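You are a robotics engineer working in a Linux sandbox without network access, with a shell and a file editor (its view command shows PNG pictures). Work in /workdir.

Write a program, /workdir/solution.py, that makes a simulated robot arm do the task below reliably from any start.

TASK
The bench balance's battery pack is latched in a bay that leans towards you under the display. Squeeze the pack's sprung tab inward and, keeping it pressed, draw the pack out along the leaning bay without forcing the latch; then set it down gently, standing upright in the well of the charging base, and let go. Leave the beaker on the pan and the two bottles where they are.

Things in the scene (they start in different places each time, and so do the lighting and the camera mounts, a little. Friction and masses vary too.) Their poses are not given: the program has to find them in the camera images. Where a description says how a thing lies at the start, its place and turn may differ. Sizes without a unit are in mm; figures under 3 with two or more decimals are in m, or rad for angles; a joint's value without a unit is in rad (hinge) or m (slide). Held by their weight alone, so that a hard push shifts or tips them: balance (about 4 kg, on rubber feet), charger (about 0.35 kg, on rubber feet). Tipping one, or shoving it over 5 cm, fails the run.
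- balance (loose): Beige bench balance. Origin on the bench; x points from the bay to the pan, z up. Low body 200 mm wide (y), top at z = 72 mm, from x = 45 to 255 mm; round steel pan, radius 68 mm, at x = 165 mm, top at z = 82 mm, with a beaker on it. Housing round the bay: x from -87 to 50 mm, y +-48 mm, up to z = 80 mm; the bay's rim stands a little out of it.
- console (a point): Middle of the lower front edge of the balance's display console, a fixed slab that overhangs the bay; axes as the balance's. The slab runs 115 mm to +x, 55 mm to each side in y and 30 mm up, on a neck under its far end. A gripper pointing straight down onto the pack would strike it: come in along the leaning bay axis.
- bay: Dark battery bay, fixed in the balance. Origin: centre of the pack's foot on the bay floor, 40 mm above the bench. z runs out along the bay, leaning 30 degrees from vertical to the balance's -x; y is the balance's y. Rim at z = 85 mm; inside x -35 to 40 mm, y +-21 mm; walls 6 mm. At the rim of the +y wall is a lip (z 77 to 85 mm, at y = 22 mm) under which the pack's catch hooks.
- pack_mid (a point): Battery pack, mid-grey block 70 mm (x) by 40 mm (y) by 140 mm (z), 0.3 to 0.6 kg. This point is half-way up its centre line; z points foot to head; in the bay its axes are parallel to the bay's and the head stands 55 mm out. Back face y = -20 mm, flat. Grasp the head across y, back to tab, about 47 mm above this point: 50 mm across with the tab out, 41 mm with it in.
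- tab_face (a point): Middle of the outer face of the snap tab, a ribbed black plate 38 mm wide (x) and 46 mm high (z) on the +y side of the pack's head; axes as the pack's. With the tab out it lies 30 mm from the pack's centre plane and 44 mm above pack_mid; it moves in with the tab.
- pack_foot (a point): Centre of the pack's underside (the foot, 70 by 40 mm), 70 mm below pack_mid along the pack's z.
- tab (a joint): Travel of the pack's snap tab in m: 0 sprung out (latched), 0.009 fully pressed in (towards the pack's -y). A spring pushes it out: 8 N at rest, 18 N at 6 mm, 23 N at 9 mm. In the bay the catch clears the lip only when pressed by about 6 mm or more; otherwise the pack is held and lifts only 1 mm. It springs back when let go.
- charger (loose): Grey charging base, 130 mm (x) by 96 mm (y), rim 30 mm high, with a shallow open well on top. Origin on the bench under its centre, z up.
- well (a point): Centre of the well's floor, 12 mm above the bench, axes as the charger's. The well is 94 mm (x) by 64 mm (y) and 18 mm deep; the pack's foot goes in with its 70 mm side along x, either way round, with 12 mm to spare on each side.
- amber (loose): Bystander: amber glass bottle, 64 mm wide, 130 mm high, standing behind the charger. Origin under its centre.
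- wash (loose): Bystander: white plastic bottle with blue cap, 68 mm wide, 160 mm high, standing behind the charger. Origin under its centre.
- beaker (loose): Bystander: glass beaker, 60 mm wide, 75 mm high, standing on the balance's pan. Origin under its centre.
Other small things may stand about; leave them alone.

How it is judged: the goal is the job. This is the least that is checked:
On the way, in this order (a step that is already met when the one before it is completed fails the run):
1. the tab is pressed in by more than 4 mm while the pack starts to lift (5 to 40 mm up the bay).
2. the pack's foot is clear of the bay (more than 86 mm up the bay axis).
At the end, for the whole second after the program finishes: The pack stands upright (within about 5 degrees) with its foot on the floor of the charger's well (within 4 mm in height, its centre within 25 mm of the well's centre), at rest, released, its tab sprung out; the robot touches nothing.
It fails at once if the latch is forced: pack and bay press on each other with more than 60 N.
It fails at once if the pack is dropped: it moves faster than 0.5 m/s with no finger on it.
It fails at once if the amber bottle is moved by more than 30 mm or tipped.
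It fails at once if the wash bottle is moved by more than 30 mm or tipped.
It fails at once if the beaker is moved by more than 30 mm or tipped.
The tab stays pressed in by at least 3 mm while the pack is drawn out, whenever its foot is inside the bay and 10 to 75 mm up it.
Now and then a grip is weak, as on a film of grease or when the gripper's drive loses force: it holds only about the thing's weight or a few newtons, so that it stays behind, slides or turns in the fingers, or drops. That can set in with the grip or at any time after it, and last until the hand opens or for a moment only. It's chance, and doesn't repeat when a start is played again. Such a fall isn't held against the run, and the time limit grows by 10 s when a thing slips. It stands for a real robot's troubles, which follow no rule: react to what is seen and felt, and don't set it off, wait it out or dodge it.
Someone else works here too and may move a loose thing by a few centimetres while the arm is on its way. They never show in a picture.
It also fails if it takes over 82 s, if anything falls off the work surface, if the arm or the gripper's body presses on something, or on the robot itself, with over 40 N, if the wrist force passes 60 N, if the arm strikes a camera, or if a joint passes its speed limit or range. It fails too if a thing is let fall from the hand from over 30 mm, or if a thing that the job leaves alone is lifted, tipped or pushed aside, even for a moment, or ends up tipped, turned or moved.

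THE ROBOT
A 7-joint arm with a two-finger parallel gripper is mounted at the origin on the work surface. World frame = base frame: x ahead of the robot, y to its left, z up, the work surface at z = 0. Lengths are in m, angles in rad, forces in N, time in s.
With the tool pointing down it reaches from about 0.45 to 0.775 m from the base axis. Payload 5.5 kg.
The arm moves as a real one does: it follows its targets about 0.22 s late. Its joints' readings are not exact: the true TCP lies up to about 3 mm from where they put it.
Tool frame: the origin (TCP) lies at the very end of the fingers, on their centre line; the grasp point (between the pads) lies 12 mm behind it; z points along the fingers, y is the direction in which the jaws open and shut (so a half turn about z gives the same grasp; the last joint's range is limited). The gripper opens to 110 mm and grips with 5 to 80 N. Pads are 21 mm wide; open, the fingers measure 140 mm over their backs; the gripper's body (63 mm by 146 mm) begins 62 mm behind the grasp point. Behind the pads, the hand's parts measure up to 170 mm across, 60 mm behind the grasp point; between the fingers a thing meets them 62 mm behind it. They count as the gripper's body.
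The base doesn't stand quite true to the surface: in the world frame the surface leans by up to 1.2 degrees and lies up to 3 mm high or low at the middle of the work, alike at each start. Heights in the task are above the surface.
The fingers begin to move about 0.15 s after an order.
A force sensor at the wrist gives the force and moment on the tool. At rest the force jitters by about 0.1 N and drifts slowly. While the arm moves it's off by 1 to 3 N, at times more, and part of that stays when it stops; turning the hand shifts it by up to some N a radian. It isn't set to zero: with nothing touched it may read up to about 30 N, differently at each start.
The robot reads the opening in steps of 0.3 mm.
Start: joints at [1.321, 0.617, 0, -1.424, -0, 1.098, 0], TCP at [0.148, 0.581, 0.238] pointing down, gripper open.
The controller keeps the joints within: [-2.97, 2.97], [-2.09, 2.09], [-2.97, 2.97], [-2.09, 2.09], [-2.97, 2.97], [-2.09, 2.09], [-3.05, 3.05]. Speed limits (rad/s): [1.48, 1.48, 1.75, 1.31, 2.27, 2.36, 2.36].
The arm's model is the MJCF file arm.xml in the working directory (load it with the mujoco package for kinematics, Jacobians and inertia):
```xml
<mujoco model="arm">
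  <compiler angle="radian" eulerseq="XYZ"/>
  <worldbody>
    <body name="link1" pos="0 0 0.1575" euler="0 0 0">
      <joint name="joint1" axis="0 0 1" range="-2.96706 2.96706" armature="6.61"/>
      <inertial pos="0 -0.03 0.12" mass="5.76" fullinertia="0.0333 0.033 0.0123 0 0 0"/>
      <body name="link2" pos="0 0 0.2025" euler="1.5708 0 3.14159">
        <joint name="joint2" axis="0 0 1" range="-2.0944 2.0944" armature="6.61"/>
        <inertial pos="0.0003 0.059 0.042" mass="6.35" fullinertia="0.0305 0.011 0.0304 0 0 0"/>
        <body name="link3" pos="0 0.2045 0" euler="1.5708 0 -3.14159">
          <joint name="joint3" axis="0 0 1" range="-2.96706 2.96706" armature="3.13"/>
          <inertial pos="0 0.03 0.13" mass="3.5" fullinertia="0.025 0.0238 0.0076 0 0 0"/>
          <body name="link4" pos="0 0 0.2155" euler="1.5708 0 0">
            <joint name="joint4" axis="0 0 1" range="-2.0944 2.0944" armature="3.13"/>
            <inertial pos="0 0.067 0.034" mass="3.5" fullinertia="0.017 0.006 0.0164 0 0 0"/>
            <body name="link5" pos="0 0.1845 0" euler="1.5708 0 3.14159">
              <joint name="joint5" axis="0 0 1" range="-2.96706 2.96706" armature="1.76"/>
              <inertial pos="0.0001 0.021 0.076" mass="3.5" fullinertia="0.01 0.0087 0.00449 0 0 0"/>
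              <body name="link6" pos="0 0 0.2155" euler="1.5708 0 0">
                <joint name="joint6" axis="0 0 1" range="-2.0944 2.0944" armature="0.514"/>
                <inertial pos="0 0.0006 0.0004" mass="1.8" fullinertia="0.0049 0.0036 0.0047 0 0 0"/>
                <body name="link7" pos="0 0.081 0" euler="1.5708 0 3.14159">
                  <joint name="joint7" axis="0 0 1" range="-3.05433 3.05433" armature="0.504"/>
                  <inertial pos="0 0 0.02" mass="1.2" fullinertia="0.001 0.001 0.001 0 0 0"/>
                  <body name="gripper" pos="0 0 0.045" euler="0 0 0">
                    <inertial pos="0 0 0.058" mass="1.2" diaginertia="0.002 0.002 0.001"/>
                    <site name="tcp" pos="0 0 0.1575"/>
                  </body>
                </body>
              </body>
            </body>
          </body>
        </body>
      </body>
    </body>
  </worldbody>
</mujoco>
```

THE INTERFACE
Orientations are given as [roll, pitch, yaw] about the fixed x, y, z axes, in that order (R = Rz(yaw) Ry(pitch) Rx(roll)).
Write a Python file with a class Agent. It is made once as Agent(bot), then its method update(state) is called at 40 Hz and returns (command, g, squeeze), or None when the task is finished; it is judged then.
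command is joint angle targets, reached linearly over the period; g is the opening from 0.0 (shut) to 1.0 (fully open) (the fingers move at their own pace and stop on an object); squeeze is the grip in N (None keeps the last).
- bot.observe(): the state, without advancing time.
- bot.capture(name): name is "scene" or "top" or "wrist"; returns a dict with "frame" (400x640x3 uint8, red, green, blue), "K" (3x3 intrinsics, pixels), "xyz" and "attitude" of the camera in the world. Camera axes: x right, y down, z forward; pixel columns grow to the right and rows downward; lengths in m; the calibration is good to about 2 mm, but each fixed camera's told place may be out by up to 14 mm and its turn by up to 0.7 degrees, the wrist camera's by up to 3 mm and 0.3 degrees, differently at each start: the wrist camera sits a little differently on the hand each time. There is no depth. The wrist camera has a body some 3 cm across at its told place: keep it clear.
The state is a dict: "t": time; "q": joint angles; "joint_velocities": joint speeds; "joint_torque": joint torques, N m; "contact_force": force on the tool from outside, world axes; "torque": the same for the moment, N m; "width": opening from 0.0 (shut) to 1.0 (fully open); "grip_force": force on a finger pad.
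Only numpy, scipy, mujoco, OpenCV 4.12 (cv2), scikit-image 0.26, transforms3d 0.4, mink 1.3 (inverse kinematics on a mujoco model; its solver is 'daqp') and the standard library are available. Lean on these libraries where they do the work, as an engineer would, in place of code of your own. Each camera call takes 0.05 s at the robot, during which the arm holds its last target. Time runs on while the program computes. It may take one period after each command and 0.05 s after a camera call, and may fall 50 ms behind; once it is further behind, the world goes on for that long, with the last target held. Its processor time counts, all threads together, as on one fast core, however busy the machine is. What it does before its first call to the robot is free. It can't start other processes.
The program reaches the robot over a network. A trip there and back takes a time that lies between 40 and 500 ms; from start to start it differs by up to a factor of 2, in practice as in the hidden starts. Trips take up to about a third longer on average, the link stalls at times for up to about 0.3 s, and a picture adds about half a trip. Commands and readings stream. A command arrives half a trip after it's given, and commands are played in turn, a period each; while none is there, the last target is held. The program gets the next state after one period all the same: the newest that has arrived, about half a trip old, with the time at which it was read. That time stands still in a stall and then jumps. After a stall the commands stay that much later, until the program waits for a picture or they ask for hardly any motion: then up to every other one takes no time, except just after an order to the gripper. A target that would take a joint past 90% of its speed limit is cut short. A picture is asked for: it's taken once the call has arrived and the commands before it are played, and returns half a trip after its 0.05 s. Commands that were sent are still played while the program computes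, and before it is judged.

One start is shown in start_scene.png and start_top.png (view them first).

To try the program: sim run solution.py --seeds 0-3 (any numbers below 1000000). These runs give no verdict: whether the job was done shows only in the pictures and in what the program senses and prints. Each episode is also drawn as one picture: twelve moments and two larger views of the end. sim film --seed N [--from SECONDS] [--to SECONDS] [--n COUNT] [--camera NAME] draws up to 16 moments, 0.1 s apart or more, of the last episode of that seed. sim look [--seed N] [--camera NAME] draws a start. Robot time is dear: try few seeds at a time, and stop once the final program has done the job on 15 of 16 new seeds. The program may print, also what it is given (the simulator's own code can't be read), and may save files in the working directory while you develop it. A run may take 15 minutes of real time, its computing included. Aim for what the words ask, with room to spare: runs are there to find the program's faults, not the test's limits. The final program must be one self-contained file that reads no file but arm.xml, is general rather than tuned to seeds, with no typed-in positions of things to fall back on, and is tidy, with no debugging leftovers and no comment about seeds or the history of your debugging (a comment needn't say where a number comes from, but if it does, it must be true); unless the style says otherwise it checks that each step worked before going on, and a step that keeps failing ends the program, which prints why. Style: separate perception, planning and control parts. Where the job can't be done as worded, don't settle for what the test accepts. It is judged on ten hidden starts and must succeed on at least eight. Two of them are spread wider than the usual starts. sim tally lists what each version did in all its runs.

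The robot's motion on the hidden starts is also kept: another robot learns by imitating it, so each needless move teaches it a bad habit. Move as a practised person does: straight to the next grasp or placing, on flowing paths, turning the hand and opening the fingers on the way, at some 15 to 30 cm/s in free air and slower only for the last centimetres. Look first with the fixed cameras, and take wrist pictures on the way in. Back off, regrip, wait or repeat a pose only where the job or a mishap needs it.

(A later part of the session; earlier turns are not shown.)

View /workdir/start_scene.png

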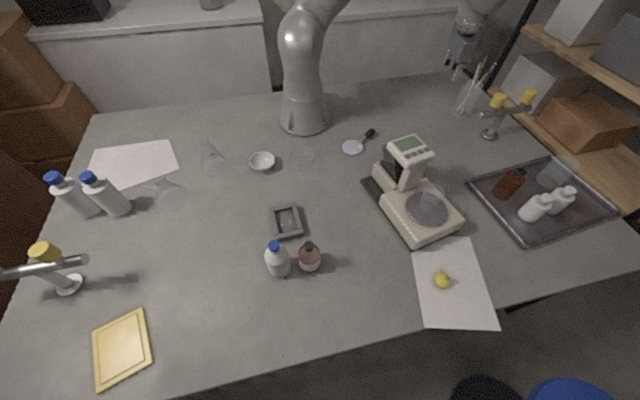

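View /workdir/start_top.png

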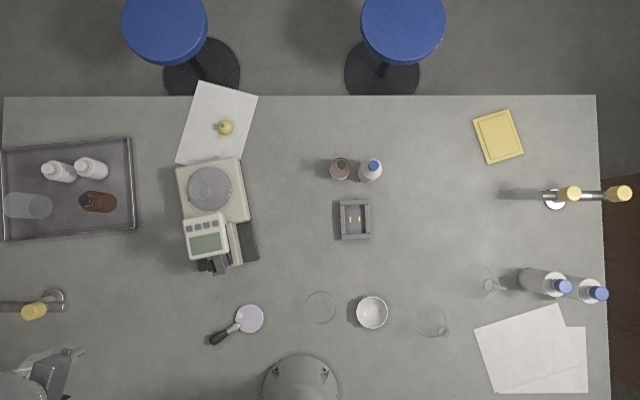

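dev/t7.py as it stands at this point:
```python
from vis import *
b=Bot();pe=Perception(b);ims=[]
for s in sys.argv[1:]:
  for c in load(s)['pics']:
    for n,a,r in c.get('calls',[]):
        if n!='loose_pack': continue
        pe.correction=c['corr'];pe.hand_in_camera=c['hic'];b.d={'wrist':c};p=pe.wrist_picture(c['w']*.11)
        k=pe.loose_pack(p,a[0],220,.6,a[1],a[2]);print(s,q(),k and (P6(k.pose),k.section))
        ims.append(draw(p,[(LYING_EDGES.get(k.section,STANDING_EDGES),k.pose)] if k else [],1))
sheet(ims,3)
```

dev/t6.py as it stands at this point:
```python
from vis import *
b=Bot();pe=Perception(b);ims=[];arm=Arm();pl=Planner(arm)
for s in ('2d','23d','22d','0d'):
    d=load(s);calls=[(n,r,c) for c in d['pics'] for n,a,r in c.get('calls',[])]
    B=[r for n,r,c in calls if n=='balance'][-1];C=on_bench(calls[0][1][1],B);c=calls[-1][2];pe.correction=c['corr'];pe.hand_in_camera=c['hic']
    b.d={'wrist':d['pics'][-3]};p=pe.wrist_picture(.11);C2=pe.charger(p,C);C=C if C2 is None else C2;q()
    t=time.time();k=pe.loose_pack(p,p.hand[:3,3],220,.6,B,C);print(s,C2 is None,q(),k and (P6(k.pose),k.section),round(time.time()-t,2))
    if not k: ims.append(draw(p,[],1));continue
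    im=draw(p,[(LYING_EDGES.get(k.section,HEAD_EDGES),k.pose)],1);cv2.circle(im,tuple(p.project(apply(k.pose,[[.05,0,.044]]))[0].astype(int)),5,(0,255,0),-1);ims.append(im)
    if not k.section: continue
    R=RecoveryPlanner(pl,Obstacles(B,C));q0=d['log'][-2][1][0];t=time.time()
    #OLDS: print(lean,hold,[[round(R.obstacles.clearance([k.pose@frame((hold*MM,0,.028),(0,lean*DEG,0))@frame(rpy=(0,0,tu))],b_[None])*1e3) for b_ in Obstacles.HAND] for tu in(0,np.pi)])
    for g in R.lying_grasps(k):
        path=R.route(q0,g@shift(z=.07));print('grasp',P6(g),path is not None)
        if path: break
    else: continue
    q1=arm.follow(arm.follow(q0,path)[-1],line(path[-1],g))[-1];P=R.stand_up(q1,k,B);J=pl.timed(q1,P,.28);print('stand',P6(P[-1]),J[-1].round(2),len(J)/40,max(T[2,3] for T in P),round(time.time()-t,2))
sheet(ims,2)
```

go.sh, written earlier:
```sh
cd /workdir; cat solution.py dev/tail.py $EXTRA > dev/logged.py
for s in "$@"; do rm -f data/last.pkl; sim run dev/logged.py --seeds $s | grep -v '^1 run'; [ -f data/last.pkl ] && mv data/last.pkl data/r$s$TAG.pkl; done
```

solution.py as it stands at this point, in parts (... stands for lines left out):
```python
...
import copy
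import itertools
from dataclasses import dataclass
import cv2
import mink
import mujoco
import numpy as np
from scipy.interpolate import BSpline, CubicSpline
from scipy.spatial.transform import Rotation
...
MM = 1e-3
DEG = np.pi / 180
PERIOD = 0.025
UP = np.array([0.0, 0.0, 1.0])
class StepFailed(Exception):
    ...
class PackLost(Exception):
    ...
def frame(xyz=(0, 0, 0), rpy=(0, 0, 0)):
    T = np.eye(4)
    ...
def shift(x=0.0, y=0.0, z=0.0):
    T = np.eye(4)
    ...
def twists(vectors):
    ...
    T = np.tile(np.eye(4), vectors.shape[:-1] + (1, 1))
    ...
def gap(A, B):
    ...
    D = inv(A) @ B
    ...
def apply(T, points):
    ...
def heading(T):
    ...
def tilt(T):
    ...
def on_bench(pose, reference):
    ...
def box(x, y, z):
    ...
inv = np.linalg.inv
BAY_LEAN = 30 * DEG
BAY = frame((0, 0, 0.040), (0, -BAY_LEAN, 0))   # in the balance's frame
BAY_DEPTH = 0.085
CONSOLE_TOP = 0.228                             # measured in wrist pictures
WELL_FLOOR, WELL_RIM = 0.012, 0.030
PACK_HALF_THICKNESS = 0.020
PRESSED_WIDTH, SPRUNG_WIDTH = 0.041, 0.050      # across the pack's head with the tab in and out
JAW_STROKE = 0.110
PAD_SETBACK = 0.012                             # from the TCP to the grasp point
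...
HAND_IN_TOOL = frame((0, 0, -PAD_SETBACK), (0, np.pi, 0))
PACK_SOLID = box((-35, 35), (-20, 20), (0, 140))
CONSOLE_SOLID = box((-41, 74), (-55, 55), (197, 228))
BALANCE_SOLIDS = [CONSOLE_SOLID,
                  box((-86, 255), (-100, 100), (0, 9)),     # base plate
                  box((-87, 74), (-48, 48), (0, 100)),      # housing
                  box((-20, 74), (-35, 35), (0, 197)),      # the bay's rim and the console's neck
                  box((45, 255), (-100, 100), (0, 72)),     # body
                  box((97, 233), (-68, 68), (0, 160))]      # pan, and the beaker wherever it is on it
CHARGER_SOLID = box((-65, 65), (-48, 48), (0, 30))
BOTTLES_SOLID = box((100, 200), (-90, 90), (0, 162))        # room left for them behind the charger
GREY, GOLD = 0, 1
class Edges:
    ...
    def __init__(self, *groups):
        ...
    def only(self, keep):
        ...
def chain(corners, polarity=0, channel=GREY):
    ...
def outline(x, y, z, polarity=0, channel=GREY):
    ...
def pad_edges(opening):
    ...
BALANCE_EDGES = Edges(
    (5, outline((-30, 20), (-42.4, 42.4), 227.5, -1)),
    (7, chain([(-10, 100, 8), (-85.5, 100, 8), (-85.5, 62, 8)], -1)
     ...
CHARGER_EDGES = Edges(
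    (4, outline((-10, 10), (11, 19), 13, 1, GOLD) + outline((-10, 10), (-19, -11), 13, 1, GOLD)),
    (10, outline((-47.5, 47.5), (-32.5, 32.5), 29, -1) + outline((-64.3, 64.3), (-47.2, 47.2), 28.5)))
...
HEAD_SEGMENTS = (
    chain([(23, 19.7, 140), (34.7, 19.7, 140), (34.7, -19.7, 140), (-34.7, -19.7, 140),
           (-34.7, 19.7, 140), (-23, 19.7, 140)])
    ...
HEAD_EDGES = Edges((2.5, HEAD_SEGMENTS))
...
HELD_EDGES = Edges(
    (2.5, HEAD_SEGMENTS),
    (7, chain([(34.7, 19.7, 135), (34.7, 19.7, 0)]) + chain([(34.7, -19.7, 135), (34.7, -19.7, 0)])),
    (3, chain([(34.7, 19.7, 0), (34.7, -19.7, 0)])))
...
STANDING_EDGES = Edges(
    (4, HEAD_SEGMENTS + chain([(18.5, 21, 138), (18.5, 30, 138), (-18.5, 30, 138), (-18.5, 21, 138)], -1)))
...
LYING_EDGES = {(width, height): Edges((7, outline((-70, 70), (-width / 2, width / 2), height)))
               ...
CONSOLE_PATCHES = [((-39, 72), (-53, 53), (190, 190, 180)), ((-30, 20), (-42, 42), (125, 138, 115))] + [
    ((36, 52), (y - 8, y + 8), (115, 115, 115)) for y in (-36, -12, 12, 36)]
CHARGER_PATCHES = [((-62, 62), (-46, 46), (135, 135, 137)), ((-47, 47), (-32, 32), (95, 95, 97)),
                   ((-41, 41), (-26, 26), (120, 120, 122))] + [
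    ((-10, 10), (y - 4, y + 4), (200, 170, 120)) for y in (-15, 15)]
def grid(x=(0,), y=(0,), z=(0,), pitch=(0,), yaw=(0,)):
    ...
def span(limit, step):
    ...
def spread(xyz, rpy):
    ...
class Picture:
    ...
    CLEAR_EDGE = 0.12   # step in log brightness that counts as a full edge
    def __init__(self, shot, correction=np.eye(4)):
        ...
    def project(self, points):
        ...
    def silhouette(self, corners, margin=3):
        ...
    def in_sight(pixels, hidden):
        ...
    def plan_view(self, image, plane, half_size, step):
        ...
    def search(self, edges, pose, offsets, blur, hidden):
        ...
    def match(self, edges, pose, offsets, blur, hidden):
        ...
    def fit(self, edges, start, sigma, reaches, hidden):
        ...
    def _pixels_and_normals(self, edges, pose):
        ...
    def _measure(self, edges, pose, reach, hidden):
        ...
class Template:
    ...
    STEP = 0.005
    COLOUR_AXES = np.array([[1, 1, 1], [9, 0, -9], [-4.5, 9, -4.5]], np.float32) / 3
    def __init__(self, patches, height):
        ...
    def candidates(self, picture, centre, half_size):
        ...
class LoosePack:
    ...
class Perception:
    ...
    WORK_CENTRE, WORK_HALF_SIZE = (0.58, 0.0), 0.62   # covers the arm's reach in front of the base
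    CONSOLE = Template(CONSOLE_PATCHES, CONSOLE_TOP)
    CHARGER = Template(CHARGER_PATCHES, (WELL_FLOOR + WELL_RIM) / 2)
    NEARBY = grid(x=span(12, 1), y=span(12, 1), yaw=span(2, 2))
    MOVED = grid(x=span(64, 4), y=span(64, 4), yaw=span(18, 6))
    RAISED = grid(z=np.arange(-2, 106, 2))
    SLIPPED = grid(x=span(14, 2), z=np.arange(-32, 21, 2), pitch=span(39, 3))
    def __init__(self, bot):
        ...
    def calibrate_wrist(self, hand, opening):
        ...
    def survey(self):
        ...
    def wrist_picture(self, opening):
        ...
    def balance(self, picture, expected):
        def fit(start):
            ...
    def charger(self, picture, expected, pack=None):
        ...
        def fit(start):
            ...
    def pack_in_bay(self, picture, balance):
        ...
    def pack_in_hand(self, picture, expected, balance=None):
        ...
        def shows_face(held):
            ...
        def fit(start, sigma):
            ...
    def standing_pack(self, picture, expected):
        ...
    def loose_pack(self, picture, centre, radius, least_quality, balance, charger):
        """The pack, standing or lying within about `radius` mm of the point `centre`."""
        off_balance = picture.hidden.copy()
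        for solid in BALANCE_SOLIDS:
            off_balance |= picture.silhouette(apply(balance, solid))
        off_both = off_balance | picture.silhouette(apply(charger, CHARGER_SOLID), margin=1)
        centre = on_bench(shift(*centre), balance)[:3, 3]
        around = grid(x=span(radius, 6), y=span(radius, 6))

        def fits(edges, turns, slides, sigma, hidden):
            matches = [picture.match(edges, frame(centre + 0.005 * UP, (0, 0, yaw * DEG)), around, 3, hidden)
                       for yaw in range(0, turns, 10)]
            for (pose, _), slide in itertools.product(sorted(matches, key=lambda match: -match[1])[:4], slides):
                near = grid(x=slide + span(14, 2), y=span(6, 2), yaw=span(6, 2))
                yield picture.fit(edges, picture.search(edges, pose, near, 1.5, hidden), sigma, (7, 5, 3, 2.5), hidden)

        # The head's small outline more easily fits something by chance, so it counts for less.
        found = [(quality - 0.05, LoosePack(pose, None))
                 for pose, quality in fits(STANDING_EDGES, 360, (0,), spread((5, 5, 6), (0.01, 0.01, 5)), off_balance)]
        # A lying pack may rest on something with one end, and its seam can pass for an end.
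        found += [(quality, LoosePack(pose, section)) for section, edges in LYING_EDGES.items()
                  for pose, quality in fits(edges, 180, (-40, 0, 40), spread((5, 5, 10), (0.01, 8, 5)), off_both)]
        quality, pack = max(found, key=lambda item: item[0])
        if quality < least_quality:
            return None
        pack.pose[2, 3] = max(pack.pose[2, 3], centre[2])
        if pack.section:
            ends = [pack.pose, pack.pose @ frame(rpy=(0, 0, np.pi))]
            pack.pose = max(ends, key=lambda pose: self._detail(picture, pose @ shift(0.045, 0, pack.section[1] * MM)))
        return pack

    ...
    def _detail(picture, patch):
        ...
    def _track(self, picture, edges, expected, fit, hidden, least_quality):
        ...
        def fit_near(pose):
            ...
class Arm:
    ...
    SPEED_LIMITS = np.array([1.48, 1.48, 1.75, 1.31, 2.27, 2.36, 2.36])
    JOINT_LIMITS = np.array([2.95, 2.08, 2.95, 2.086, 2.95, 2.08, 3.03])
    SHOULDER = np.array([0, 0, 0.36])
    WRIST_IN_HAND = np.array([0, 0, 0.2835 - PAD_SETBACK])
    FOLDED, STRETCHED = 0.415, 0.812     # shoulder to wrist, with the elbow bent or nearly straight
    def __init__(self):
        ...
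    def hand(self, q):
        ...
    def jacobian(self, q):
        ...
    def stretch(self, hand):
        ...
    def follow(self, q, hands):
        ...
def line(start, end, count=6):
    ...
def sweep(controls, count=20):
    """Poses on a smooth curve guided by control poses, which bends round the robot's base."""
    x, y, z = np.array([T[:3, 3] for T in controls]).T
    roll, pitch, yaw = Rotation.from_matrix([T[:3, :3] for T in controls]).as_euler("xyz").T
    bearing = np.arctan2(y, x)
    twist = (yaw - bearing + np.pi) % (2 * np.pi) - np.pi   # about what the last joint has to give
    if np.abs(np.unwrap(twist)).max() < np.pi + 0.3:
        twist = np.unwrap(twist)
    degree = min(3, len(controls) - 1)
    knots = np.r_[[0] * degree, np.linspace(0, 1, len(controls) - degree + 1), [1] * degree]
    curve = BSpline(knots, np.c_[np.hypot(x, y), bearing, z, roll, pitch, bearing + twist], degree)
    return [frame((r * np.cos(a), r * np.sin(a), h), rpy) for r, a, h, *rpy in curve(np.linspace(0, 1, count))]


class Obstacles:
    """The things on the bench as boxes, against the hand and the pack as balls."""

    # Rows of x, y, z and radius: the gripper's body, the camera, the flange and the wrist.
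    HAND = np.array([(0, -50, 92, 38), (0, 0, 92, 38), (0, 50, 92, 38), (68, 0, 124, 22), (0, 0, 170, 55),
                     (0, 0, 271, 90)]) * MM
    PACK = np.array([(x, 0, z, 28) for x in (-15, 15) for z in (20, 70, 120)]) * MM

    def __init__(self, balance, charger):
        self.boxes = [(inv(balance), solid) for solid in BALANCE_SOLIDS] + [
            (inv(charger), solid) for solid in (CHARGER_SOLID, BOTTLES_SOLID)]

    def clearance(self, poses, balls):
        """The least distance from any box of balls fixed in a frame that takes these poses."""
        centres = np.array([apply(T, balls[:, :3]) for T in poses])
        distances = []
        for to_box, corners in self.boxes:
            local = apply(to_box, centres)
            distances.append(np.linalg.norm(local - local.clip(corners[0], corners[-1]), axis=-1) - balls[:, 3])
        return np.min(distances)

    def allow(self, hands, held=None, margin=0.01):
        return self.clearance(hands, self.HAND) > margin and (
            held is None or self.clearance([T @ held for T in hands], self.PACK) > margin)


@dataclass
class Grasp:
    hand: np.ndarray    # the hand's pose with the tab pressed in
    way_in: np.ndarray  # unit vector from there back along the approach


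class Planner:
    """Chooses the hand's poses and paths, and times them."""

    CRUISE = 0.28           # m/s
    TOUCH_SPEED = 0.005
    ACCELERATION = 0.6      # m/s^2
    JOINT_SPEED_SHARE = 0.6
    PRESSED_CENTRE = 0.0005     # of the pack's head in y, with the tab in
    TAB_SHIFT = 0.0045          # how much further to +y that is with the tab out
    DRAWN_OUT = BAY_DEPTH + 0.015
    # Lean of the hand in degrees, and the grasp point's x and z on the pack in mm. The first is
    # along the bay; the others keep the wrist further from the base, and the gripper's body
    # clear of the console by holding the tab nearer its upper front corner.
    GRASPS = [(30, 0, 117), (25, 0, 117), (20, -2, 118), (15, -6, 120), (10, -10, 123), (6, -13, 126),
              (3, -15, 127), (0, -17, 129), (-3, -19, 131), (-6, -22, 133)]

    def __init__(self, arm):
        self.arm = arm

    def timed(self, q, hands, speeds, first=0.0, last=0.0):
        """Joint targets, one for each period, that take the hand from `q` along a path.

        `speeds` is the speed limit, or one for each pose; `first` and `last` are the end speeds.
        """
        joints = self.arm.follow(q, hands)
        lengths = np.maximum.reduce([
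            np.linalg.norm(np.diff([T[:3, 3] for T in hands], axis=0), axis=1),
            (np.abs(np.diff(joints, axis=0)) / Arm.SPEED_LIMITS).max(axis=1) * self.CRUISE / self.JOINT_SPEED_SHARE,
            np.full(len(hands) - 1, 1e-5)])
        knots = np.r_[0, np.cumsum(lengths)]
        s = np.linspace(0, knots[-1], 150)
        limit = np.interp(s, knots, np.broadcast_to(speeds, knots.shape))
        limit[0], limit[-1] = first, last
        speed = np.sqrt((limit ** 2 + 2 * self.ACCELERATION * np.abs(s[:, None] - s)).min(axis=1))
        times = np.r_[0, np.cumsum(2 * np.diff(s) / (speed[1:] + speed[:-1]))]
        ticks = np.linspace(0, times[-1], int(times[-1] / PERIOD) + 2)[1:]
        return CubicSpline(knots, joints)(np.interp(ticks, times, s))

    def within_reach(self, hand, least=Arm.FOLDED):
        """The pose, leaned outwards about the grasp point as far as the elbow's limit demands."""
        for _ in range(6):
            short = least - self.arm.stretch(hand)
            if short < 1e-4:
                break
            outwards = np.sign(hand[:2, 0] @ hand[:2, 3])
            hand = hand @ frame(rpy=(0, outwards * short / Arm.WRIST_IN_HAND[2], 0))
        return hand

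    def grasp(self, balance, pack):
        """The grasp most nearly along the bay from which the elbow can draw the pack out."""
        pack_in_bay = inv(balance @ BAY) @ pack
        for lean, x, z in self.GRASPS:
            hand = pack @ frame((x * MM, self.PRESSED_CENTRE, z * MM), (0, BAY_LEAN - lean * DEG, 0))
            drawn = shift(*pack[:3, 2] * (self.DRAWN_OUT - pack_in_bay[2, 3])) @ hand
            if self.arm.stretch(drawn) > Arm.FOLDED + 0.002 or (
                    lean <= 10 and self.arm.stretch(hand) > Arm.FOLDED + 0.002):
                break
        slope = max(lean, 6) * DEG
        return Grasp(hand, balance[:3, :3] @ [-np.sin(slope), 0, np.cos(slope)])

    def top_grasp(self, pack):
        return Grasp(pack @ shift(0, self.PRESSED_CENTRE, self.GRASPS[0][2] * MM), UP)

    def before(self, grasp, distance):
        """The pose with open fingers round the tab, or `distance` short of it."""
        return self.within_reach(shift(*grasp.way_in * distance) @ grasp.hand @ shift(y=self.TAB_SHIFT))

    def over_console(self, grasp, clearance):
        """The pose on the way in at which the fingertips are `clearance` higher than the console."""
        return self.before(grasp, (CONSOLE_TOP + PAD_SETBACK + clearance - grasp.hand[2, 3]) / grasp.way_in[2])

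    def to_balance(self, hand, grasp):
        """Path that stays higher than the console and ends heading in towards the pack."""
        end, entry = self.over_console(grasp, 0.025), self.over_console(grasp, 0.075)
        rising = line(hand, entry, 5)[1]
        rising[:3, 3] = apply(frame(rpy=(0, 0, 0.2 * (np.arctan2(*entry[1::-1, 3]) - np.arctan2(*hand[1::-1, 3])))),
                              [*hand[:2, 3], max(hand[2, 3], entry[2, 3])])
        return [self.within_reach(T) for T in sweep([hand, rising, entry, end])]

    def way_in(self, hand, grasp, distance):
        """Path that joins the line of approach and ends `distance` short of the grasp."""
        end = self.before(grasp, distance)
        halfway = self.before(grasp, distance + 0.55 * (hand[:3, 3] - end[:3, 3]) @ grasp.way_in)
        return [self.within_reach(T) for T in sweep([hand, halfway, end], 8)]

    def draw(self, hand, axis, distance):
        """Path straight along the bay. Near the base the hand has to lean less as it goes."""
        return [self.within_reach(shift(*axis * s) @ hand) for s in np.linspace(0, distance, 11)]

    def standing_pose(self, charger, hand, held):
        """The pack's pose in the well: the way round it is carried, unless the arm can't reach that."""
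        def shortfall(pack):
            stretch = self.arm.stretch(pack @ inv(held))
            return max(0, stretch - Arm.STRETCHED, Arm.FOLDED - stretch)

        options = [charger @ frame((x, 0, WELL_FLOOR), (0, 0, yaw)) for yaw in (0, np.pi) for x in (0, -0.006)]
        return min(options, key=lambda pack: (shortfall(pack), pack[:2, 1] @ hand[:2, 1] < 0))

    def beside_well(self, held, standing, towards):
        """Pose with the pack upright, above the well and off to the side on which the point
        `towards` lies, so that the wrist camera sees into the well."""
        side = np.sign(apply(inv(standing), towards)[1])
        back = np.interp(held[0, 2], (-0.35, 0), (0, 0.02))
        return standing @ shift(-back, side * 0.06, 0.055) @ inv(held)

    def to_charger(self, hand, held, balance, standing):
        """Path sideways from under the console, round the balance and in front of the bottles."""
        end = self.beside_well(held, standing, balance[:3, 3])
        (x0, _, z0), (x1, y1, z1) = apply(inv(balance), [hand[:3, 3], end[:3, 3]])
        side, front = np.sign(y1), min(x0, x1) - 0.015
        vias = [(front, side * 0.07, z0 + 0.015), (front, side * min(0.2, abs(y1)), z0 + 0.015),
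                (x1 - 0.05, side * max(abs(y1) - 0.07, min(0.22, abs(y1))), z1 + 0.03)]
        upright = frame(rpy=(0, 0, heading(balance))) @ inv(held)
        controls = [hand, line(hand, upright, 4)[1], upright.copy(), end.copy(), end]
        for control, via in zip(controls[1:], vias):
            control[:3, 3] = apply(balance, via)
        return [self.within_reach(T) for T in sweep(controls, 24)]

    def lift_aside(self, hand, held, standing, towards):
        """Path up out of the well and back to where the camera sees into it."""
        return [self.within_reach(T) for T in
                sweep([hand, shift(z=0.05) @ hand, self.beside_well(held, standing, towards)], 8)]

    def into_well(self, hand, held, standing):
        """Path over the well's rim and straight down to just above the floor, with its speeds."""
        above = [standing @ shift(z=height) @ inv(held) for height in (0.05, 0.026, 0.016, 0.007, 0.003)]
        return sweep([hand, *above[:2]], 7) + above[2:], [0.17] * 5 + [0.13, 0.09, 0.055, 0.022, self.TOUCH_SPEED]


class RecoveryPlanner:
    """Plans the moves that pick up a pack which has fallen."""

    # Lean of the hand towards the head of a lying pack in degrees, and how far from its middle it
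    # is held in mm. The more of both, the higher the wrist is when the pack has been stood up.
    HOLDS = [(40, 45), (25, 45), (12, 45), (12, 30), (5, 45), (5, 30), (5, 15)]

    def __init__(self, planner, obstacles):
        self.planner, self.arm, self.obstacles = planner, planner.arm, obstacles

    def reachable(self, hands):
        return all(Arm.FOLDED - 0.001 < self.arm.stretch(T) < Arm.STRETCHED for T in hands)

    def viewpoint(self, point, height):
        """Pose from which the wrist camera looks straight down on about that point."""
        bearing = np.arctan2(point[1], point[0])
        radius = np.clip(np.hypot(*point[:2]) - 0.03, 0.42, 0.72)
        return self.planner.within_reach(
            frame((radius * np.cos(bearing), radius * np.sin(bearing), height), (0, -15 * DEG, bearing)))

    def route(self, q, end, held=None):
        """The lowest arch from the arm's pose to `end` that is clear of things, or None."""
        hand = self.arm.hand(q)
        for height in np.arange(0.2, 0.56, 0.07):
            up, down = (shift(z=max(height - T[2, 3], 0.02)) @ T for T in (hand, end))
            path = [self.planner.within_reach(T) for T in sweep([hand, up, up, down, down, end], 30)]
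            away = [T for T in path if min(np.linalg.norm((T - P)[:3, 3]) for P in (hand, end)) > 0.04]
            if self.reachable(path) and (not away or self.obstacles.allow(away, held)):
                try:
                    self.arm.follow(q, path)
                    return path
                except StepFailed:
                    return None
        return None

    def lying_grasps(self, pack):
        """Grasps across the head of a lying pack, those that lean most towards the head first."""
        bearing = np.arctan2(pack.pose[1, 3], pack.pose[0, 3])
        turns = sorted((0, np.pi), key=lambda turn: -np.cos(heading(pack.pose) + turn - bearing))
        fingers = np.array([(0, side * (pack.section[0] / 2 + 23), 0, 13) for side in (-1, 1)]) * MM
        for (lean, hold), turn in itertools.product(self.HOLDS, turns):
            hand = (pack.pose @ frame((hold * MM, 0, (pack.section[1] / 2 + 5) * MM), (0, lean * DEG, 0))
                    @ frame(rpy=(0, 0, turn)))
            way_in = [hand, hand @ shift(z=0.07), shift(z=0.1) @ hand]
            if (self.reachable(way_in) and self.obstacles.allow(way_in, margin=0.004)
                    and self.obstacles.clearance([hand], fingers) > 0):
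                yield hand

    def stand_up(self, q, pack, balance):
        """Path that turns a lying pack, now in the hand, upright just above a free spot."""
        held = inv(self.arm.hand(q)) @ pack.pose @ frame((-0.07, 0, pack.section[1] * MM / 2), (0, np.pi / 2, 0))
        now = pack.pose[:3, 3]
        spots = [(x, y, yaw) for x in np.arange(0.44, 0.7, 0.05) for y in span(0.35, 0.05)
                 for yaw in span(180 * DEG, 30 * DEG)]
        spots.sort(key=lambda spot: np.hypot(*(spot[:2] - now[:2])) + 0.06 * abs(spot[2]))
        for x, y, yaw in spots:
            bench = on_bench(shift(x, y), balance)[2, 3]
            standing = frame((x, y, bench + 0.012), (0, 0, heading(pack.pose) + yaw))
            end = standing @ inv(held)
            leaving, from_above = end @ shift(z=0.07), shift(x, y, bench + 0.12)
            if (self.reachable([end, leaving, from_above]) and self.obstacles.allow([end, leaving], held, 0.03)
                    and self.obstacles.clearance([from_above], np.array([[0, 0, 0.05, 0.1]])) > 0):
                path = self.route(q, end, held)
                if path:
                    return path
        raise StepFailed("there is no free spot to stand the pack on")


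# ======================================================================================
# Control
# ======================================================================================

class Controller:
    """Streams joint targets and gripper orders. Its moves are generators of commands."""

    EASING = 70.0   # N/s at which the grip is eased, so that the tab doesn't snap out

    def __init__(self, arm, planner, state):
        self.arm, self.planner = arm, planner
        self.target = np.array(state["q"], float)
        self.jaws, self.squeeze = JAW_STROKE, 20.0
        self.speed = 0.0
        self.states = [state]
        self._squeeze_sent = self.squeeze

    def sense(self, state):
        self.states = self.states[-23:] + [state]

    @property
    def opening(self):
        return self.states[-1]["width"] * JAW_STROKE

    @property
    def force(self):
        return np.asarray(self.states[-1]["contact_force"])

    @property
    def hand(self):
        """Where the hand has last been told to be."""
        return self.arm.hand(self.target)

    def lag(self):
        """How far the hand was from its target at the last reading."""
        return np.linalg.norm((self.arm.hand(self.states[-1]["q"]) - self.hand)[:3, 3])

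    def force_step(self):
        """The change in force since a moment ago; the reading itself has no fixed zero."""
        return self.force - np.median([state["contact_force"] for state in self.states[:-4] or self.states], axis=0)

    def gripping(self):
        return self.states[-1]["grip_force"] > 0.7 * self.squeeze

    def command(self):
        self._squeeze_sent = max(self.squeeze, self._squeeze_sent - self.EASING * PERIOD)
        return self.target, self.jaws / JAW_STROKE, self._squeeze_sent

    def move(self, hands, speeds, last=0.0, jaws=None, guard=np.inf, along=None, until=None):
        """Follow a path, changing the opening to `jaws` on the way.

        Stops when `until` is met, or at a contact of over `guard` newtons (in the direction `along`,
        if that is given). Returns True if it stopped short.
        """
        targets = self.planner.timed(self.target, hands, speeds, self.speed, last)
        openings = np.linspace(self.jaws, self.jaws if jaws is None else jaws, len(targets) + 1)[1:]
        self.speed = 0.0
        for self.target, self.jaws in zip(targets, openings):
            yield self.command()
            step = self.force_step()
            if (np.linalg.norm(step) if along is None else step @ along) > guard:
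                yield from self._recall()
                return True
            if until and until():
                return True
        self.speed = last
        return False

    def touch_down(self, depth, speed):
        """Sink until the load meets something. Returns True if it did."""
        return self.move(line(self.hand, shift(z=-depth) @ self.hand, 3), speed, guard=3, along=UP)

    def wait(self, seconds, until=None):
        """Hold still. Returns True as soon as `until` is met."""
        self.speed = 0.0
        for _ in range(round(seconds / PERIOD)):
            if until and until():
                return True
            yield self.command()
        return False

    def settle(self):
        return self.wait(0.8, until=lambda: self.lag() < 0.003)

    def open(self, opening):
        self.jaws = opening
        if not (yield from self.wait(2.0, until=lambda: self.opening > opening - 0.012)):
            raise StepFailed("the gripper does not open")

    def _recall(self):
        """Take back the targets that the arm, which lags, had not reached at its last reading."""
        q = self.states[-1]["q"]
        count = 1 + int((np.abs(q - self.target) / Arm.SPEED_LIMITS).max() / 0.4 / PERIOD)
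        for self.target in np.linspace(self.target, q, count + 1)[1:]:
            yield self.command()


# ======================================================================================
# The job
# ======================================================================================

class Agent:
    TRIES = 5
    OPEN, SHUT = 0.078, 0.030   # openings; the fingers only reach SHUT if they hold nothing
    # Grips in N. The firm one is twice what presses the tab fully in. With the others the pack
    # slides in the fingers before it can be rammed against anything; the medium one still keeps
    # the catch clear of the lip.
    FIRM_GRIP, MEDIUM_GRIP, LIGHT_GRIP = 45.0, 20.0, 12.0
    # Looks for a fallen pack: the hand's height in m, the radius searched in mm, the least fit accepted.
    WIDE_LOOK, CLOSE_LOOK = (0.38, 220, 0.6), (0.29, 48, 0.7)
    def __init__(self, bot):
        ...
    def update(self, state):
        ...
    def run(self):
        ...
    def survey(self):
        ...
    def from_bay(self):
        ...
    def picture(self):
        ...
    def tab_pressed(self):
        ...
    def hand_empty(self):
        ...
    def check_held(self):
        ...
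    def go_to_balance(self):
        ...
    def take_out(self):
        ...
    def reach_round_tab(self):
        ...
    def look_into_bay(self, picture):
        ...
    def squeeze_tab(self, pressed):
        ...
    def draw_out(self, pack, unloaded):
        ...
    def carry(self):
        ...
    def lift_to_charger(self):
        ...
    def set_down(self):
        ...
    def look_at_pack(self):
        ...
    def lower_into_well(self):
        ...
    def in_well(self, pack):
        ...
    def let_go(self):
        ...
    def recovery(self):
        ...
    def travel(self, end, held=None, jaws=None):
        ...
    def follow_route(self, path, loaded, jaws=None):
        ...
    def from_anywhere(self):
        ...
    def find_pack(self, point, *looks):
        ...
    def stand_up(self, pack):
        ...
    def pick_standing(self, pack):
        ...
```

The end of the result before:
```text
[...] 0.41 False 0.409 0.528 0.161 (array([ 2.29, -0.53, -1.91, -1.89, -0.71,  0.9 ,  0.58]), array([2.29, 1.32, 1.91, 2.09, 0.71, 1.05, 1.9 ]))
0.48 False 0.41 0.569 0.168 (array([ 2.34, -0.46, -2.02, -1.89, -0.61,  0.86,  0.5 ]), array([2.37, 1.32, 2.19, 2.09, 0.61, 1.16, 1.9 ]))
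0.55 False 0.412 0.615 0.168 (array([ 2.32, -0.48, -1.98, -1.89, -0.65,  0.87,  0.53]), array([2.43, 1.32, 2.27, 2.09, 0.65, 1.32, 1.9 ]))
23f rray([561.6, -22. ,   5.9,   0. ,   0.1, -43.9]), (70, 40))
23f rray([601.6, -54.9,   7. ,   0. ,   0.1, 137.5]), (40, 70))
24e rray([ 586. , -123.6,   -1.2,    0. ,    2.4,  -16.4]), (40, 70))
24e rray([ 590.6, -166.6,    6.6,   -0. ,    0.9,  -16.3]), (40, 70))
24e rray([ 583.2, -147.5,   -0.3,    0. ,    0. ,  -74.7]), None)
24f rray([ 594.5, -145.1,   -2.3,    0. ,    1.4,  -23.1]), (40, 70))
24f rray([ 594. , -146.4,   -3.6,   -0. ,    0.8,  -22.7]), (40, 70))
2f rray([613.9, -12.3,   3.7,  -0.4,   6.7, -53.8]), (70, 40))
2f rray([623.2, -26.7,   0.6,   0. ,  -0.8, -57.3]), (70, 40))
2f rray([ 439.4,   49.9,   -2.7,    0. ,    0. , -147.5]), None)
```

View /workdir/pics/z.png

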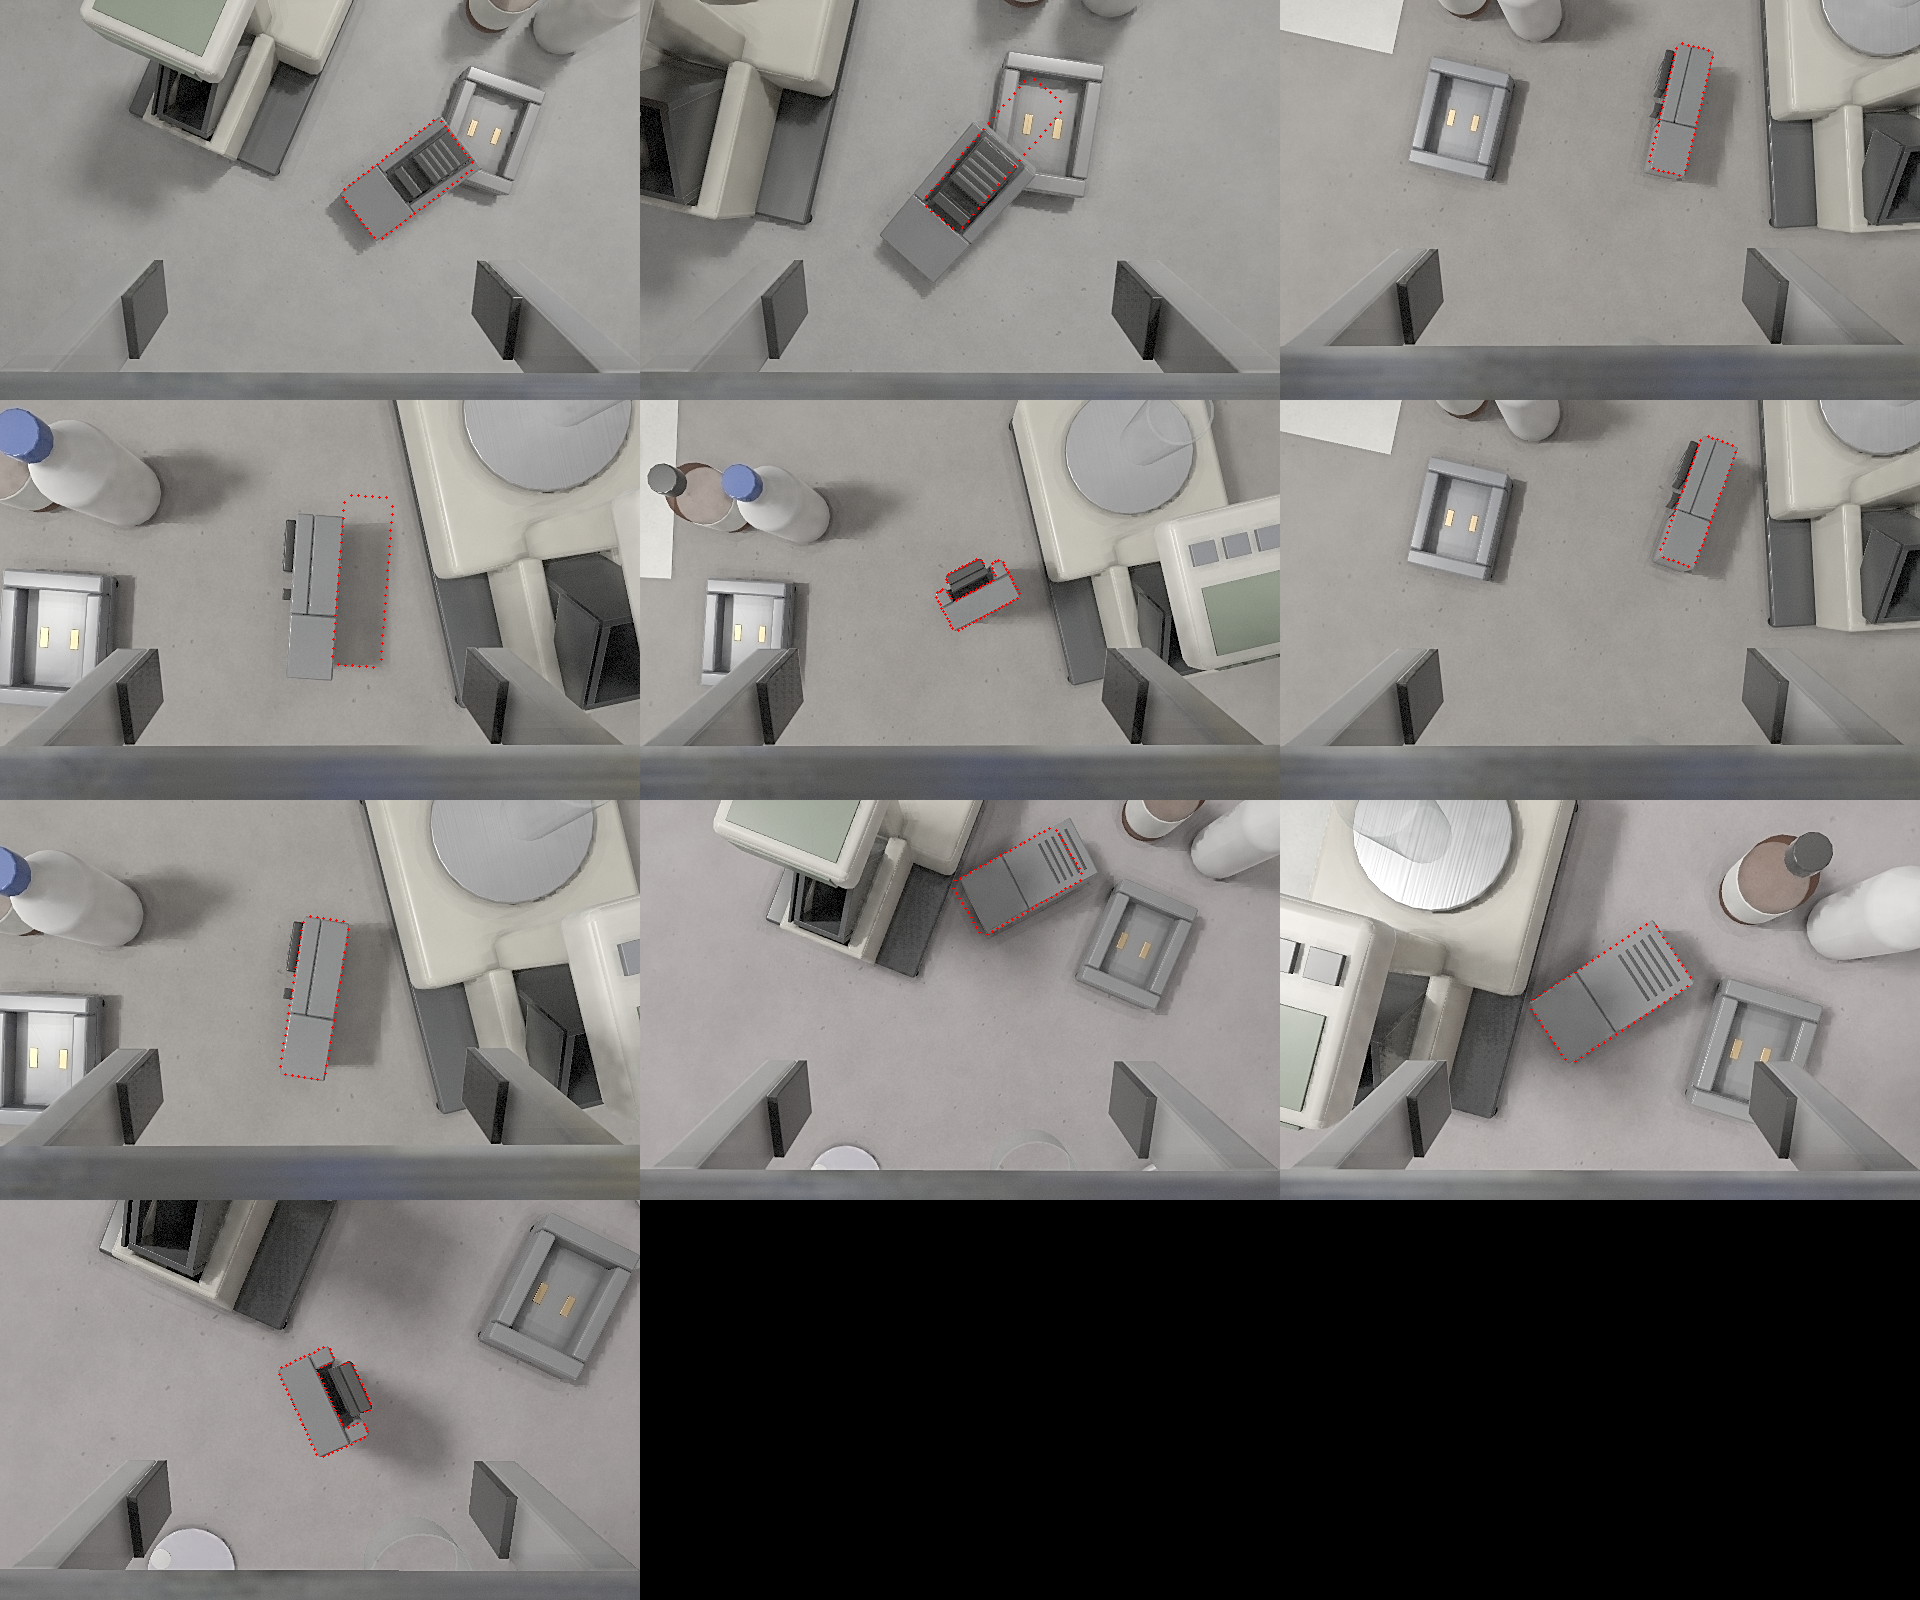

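```bash
cd /workdir; python - <<'E'
s=open('dev/p1.py').read()
s=s.replace('''                near = grid(x=slide + span(14, 2), y=span(6, 2), yaw=span(6, 2))
                yield picture.fit(edges, picture.search(edges, pose, near, 1.5, hidden), sigma, (7, 5, 3, 2.5), hidden)
''','''                near = grid(x=slide[0] + span(14, 2), y=slide[1] + span(8, 2), yaw=span(6, 2))
                start = picture.search(edges, pose, near, 1.5, hidden)
                fitted, quality = picture.fit(edges, start, sigma, (7, 5, 3, 2.5), hidden)
                in_sight = picture.in_sight(picture.project(apply(fitted, edges.points)), hidden).mean()
                yield fitted, quality * (0.5 + 0.5 * in_sight)
''').replace("360, (0,), spread","360, [(0, 0)], spread").replace('''        # A lying pack may rest on something with one end, and its seam can pass for an end.
''','''        # A lying pack may rest on something with one end. Its seam can pass for an end and its
        # shadow for a side, so the places next to a match are tried as well.
        slides = [(0, 0), (-40, 0), (40, 0), (0, -40), (0, 40)]
''').replace("(-40, 0, 40), spread","slides, spread")
open('dev/p1.py','w').write(s)
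s=open('dev/p2.py').read()
s=s.replace('''            path = [self.planner.within_reach(T) for T in sweep([hand, up, up, down, down, end], 30)]
''','''            path = [self.pushed_out(T) for T in sweep([hand, up, up, down, down, end], 30)]
''').replace('''    def viewpoint(''','''    def pushed_out(self, hand):
        """The pose, moved away from the shoulder as far as the elbow's limit demands."""
        outwards = apply(hand, Arm.WRIST_IN_HAND) - Arm.SHOULDER
        return shift(*outwards * max(0, Arm.FOLDED / np.linalg.norm(outwards) - 1)) @ hand

    def viewpoint(''').replace('''    def reachable(self, hands):
        return all(Arm.FOLDED - 0.001 < self.arm.stretch(T) < Arm.STRETCHED for T in hands)''','''    def reachable(self, hands, margin=-0.001):
        return all(Arm.FOLDED + margin < self.arm.stretch(T) < Arm.STRETCHED - margin for T in hands)''').replace("self.reachable([end, leaving, from_above])","self.reachable([end, leaving, from_above], 0.04)")
open('dev/p2.py','w').write(s)
s=open('dev/p3.py').read().replace("(0.29, 48, 0.7)","(0.29, 30, 0.65)").replace("(0.38, 220, 0.6)","(0.38, 220, 0.55)");open('dev/p3.py','w').write(s)
E
cat dev/p[0-3].py > solution.py; python dev/t7.py 23f 24e 24f 2f| sed 's/\[0.*\] (a//';  python dev/t6.py | sed 's/\[0.*\] (a//';  EXTRA=dev/drop2.py TAG=g bash dev/go.sh 24 23 20 2>&1 | sed 's/(forces.*limit)//; s/array//g' | cut -c1-80 | grep -v -E "survey|balance|in_bay"
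```

```text
23f rray([561.6, -22. ,   5.9,   0. ,   0.1, -43.9]), (70, 40))
23f rray([601.6, -54.9,   7. ,   0. ,   0.1, 137.5]), (40, 70))
24e rray([ 586. , -123.6,   -1.2,    0. ,    2.4,  -16.4]), (40, 70))
24e rray([ 586. , -124.7,   -3.5,    0. ,    1. ,  -15.8]), (40, 70))
24e rray([ 583.2, -147.5,   -0.3,    0. ,    0. ,  -74.7]), None)
24f rray([ 594.5, -145.1,   -2.3,    0. ,    1.4,  -23.1]), (40, 70))
24f rray([ 594. , -146.4,   -3.6,   -0. ,    0.8,  -22.7]), (40, 70))
2f rray([613.9, -12.3,   3.7,  -0.4,   6.7, -53.8]), (70, 40))
2f rray([623.2, -26.7,   0.6,   0. ,  -0.8, -57.3]), (70, 40))
2f rray([ 439.4,   49.9,   -2.7,    0. ,    0. , -147.5]), None)
2d False rray([567.6,   1.7,   0.7,   0.3,  -6.8,  48.6]), (70, 40)) 1.05
grasp [ 595.3   32.9   30.9   -0.3   -5.2 -131.3] True
stand [ 486.7 -303.8  128.    -0.    78.  -131.4] [-0.99  1.16 -0.04 -1.44  1.24  1.56  0.51] 3.65 0.3400000000000001 0.1
23d False rray([619.9,  15.6,  -2.2,  -0. ,   0.3,  79.5]), (70, 40)) 1.23
grasp [ 628.2   60.    22.6    0.    -5.3 -100.5] True
stand [ 536.8   -3.8  124.9   -0.    85.  -130.5] [-0.63  1.12  0.12 -1.93  1.68  1.36  0.09] 3.0 0.27 0.05
22d False rray([641.5, 167.1,  -0.5,  -0. ,   0.1,  13.9]), (40, 70)) 1.18
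grasp [ 685.3  177.9   39.4    0.    -5.1 -166.1] True
stand [536.5 103.6 121.7  -0.   85.  133.9] [ 1.59  1.75 -1.15 -1.81 -0.15  0.55 -1.02] 4.025 0.20000000000000004 0.08
0d False rray([643. ,   9.1,   1.3,  -0. ,   5.1, -66.6]), (70, 40)) 1.2
grasp [655.7 -20.4  23.5  -0.   17.1 -66.6] True
stand [538.  -95.4 110.5  -0.  -78.  -66.6] [ 1.01  1.38 -0.85 -1.84 -0.87  0.64  2.63] 3.35 0.27 0.08
seed 24: ran (41.28 s, 1.68 s of it while the program computed)
  peaks : {'wrist_N': 23.08, 'joint_speed': 0.6}
  printed:
    9.4 pack_in_hand [  0.8   0.4 117.4   0.1   1.    0. ] [0.73]
    DROP at 49
    Looking for the pack: it slipped out of the fingers.
    13.5 charger [600.6 130.2  -6.9  -0.5   0.3 -16. ] [0.86]
    (40, 70)
    13.5 loose_pack [ 594.3 -145.5   -3.7   -0.     0.9  -22.5] [0.3, 0.59, 0.57
    16.1 charger None [0.53, 0.53]
    (40, 70)
    16.1 loose_pack [ 591.9 -145.4   -3.6    0.     1.2  -22.2] [0.17, 0.19, 0.3
    30.7 charger [597.4 131.9  -6.9  -0.6   0.3 -17.4] [0.56, 0.56]
    None
    30.7 loose_pack [ 632.7 -150.1   -3.8    0.     0.   -52.1] [0.56, 0.21, 0.7
    36.1 pack_in_hand [  0.4   0.4 117.7   0.    0.5   0. ] [0.96]
    36.1 charger [599.9 130.   -7.8  -0.6   0.3 -16.2] [0.79, 0.79]
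    38.3 pack_in_hand [  0.4   4.  117.6  -0.1   0.8   0. ] [0.84]
    39.7 standing_pack [600.2 127.    7.   -0.3  -0.5 -15.4] [0.87]
    The pack stands in the charger's well.
seed 24 drawn, picture: /workdir/pics/film_38_24.png
seed 23: ran (35.55 s, 1.41 s of it while the program computed)
  peaks : {'wrist_N': 22.94, 'joint_speed': 0.6}
  printed:
    6.6 pack_in_hand [ -0.3   0.5 117.6   0.   -0.2  -0. ] [0.83]
    DROP at 23
    Looking for the pack: it slipped out of the fingers.
    10.0 charger [ 634.  -110.8   -0.4   -0.7   -0.5  -10.5] [0.62, 0.62]
    (70, 40)
    10.0 loose_pack [558.6 -22.7   8.   -0.   -1.6 -52. ] [0.15, 0.51, 0.3, 0.14
    12.4 charger [ 632.8 -109.8   -0.5   -0.7   -0.5  -11. ] [0.75, 0.75]
    (70, 40)
    12.4 loose_pack [562.3 -27.3  13.1   0.1 -12.4 -51.2] [0.19, 0.34, 0.43, 0.1
    25.4 charger None [0.54, 0.54]
    None
    25.4 loose_pack [489.  -48.5  -2.    0.    0.    9.2] [0.2, 0.15, 0.28, 0.21
    30.2 pack_in_hand [  0.1   0.6 117.6  -0.    0.1  -0. ] [0.71]
    30.2 charger [ 633.1 -110.9   -0.8   -0.7   -0.5  -10.2] [0.88]
    32.8 pack_in_hand [  0.4   3.9 117.7  -0.    0.   -0. ] [0.81]
    34.0 standing_pack [ 635.7 -116.1   10.2   -1.5   -2.1  -10.2] [0.76]
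    The pack stands in the charger's well.
seed 23 drawn, picture: /workdir/pics/film_39_23.png
seed 20: ran (16.66 s, 1.15 s of it while the program computed)
  peaks : {'wrist_N': 5.36, 'joint_speed': 0.59}
  printed:
    9.1 pack_in_hand [-10.4   0.3 123.5  -0.1  19.6  -0.3] [0.81]
    DROP at 32
    Looking for the pack: it slipped out of the fingers.
    12.5 charger [530.1 188.1  -5.7  -0.3   0.2  20.4] [0.88]
    (40, 70)
    12.5 loose_pack [ 526.6 -112.    -4.    -0.     0.7   -9. ] [0.31, 0.47, 0.5
    14.8 charger [529.9 188.8  -5.6  -0.4   0.2  20.1] [0.99]
    (40, 70)
    14.8 loose_pack [ 526.6 -111.4   -3.8   -0.     0.1   -9.2] [0.42, 0.25, 0.3
    Giving up: the fallen pack lies where the hand cannot take it.
seed 20 drawn, picture: /workdir/pics/film_40_20.png
```

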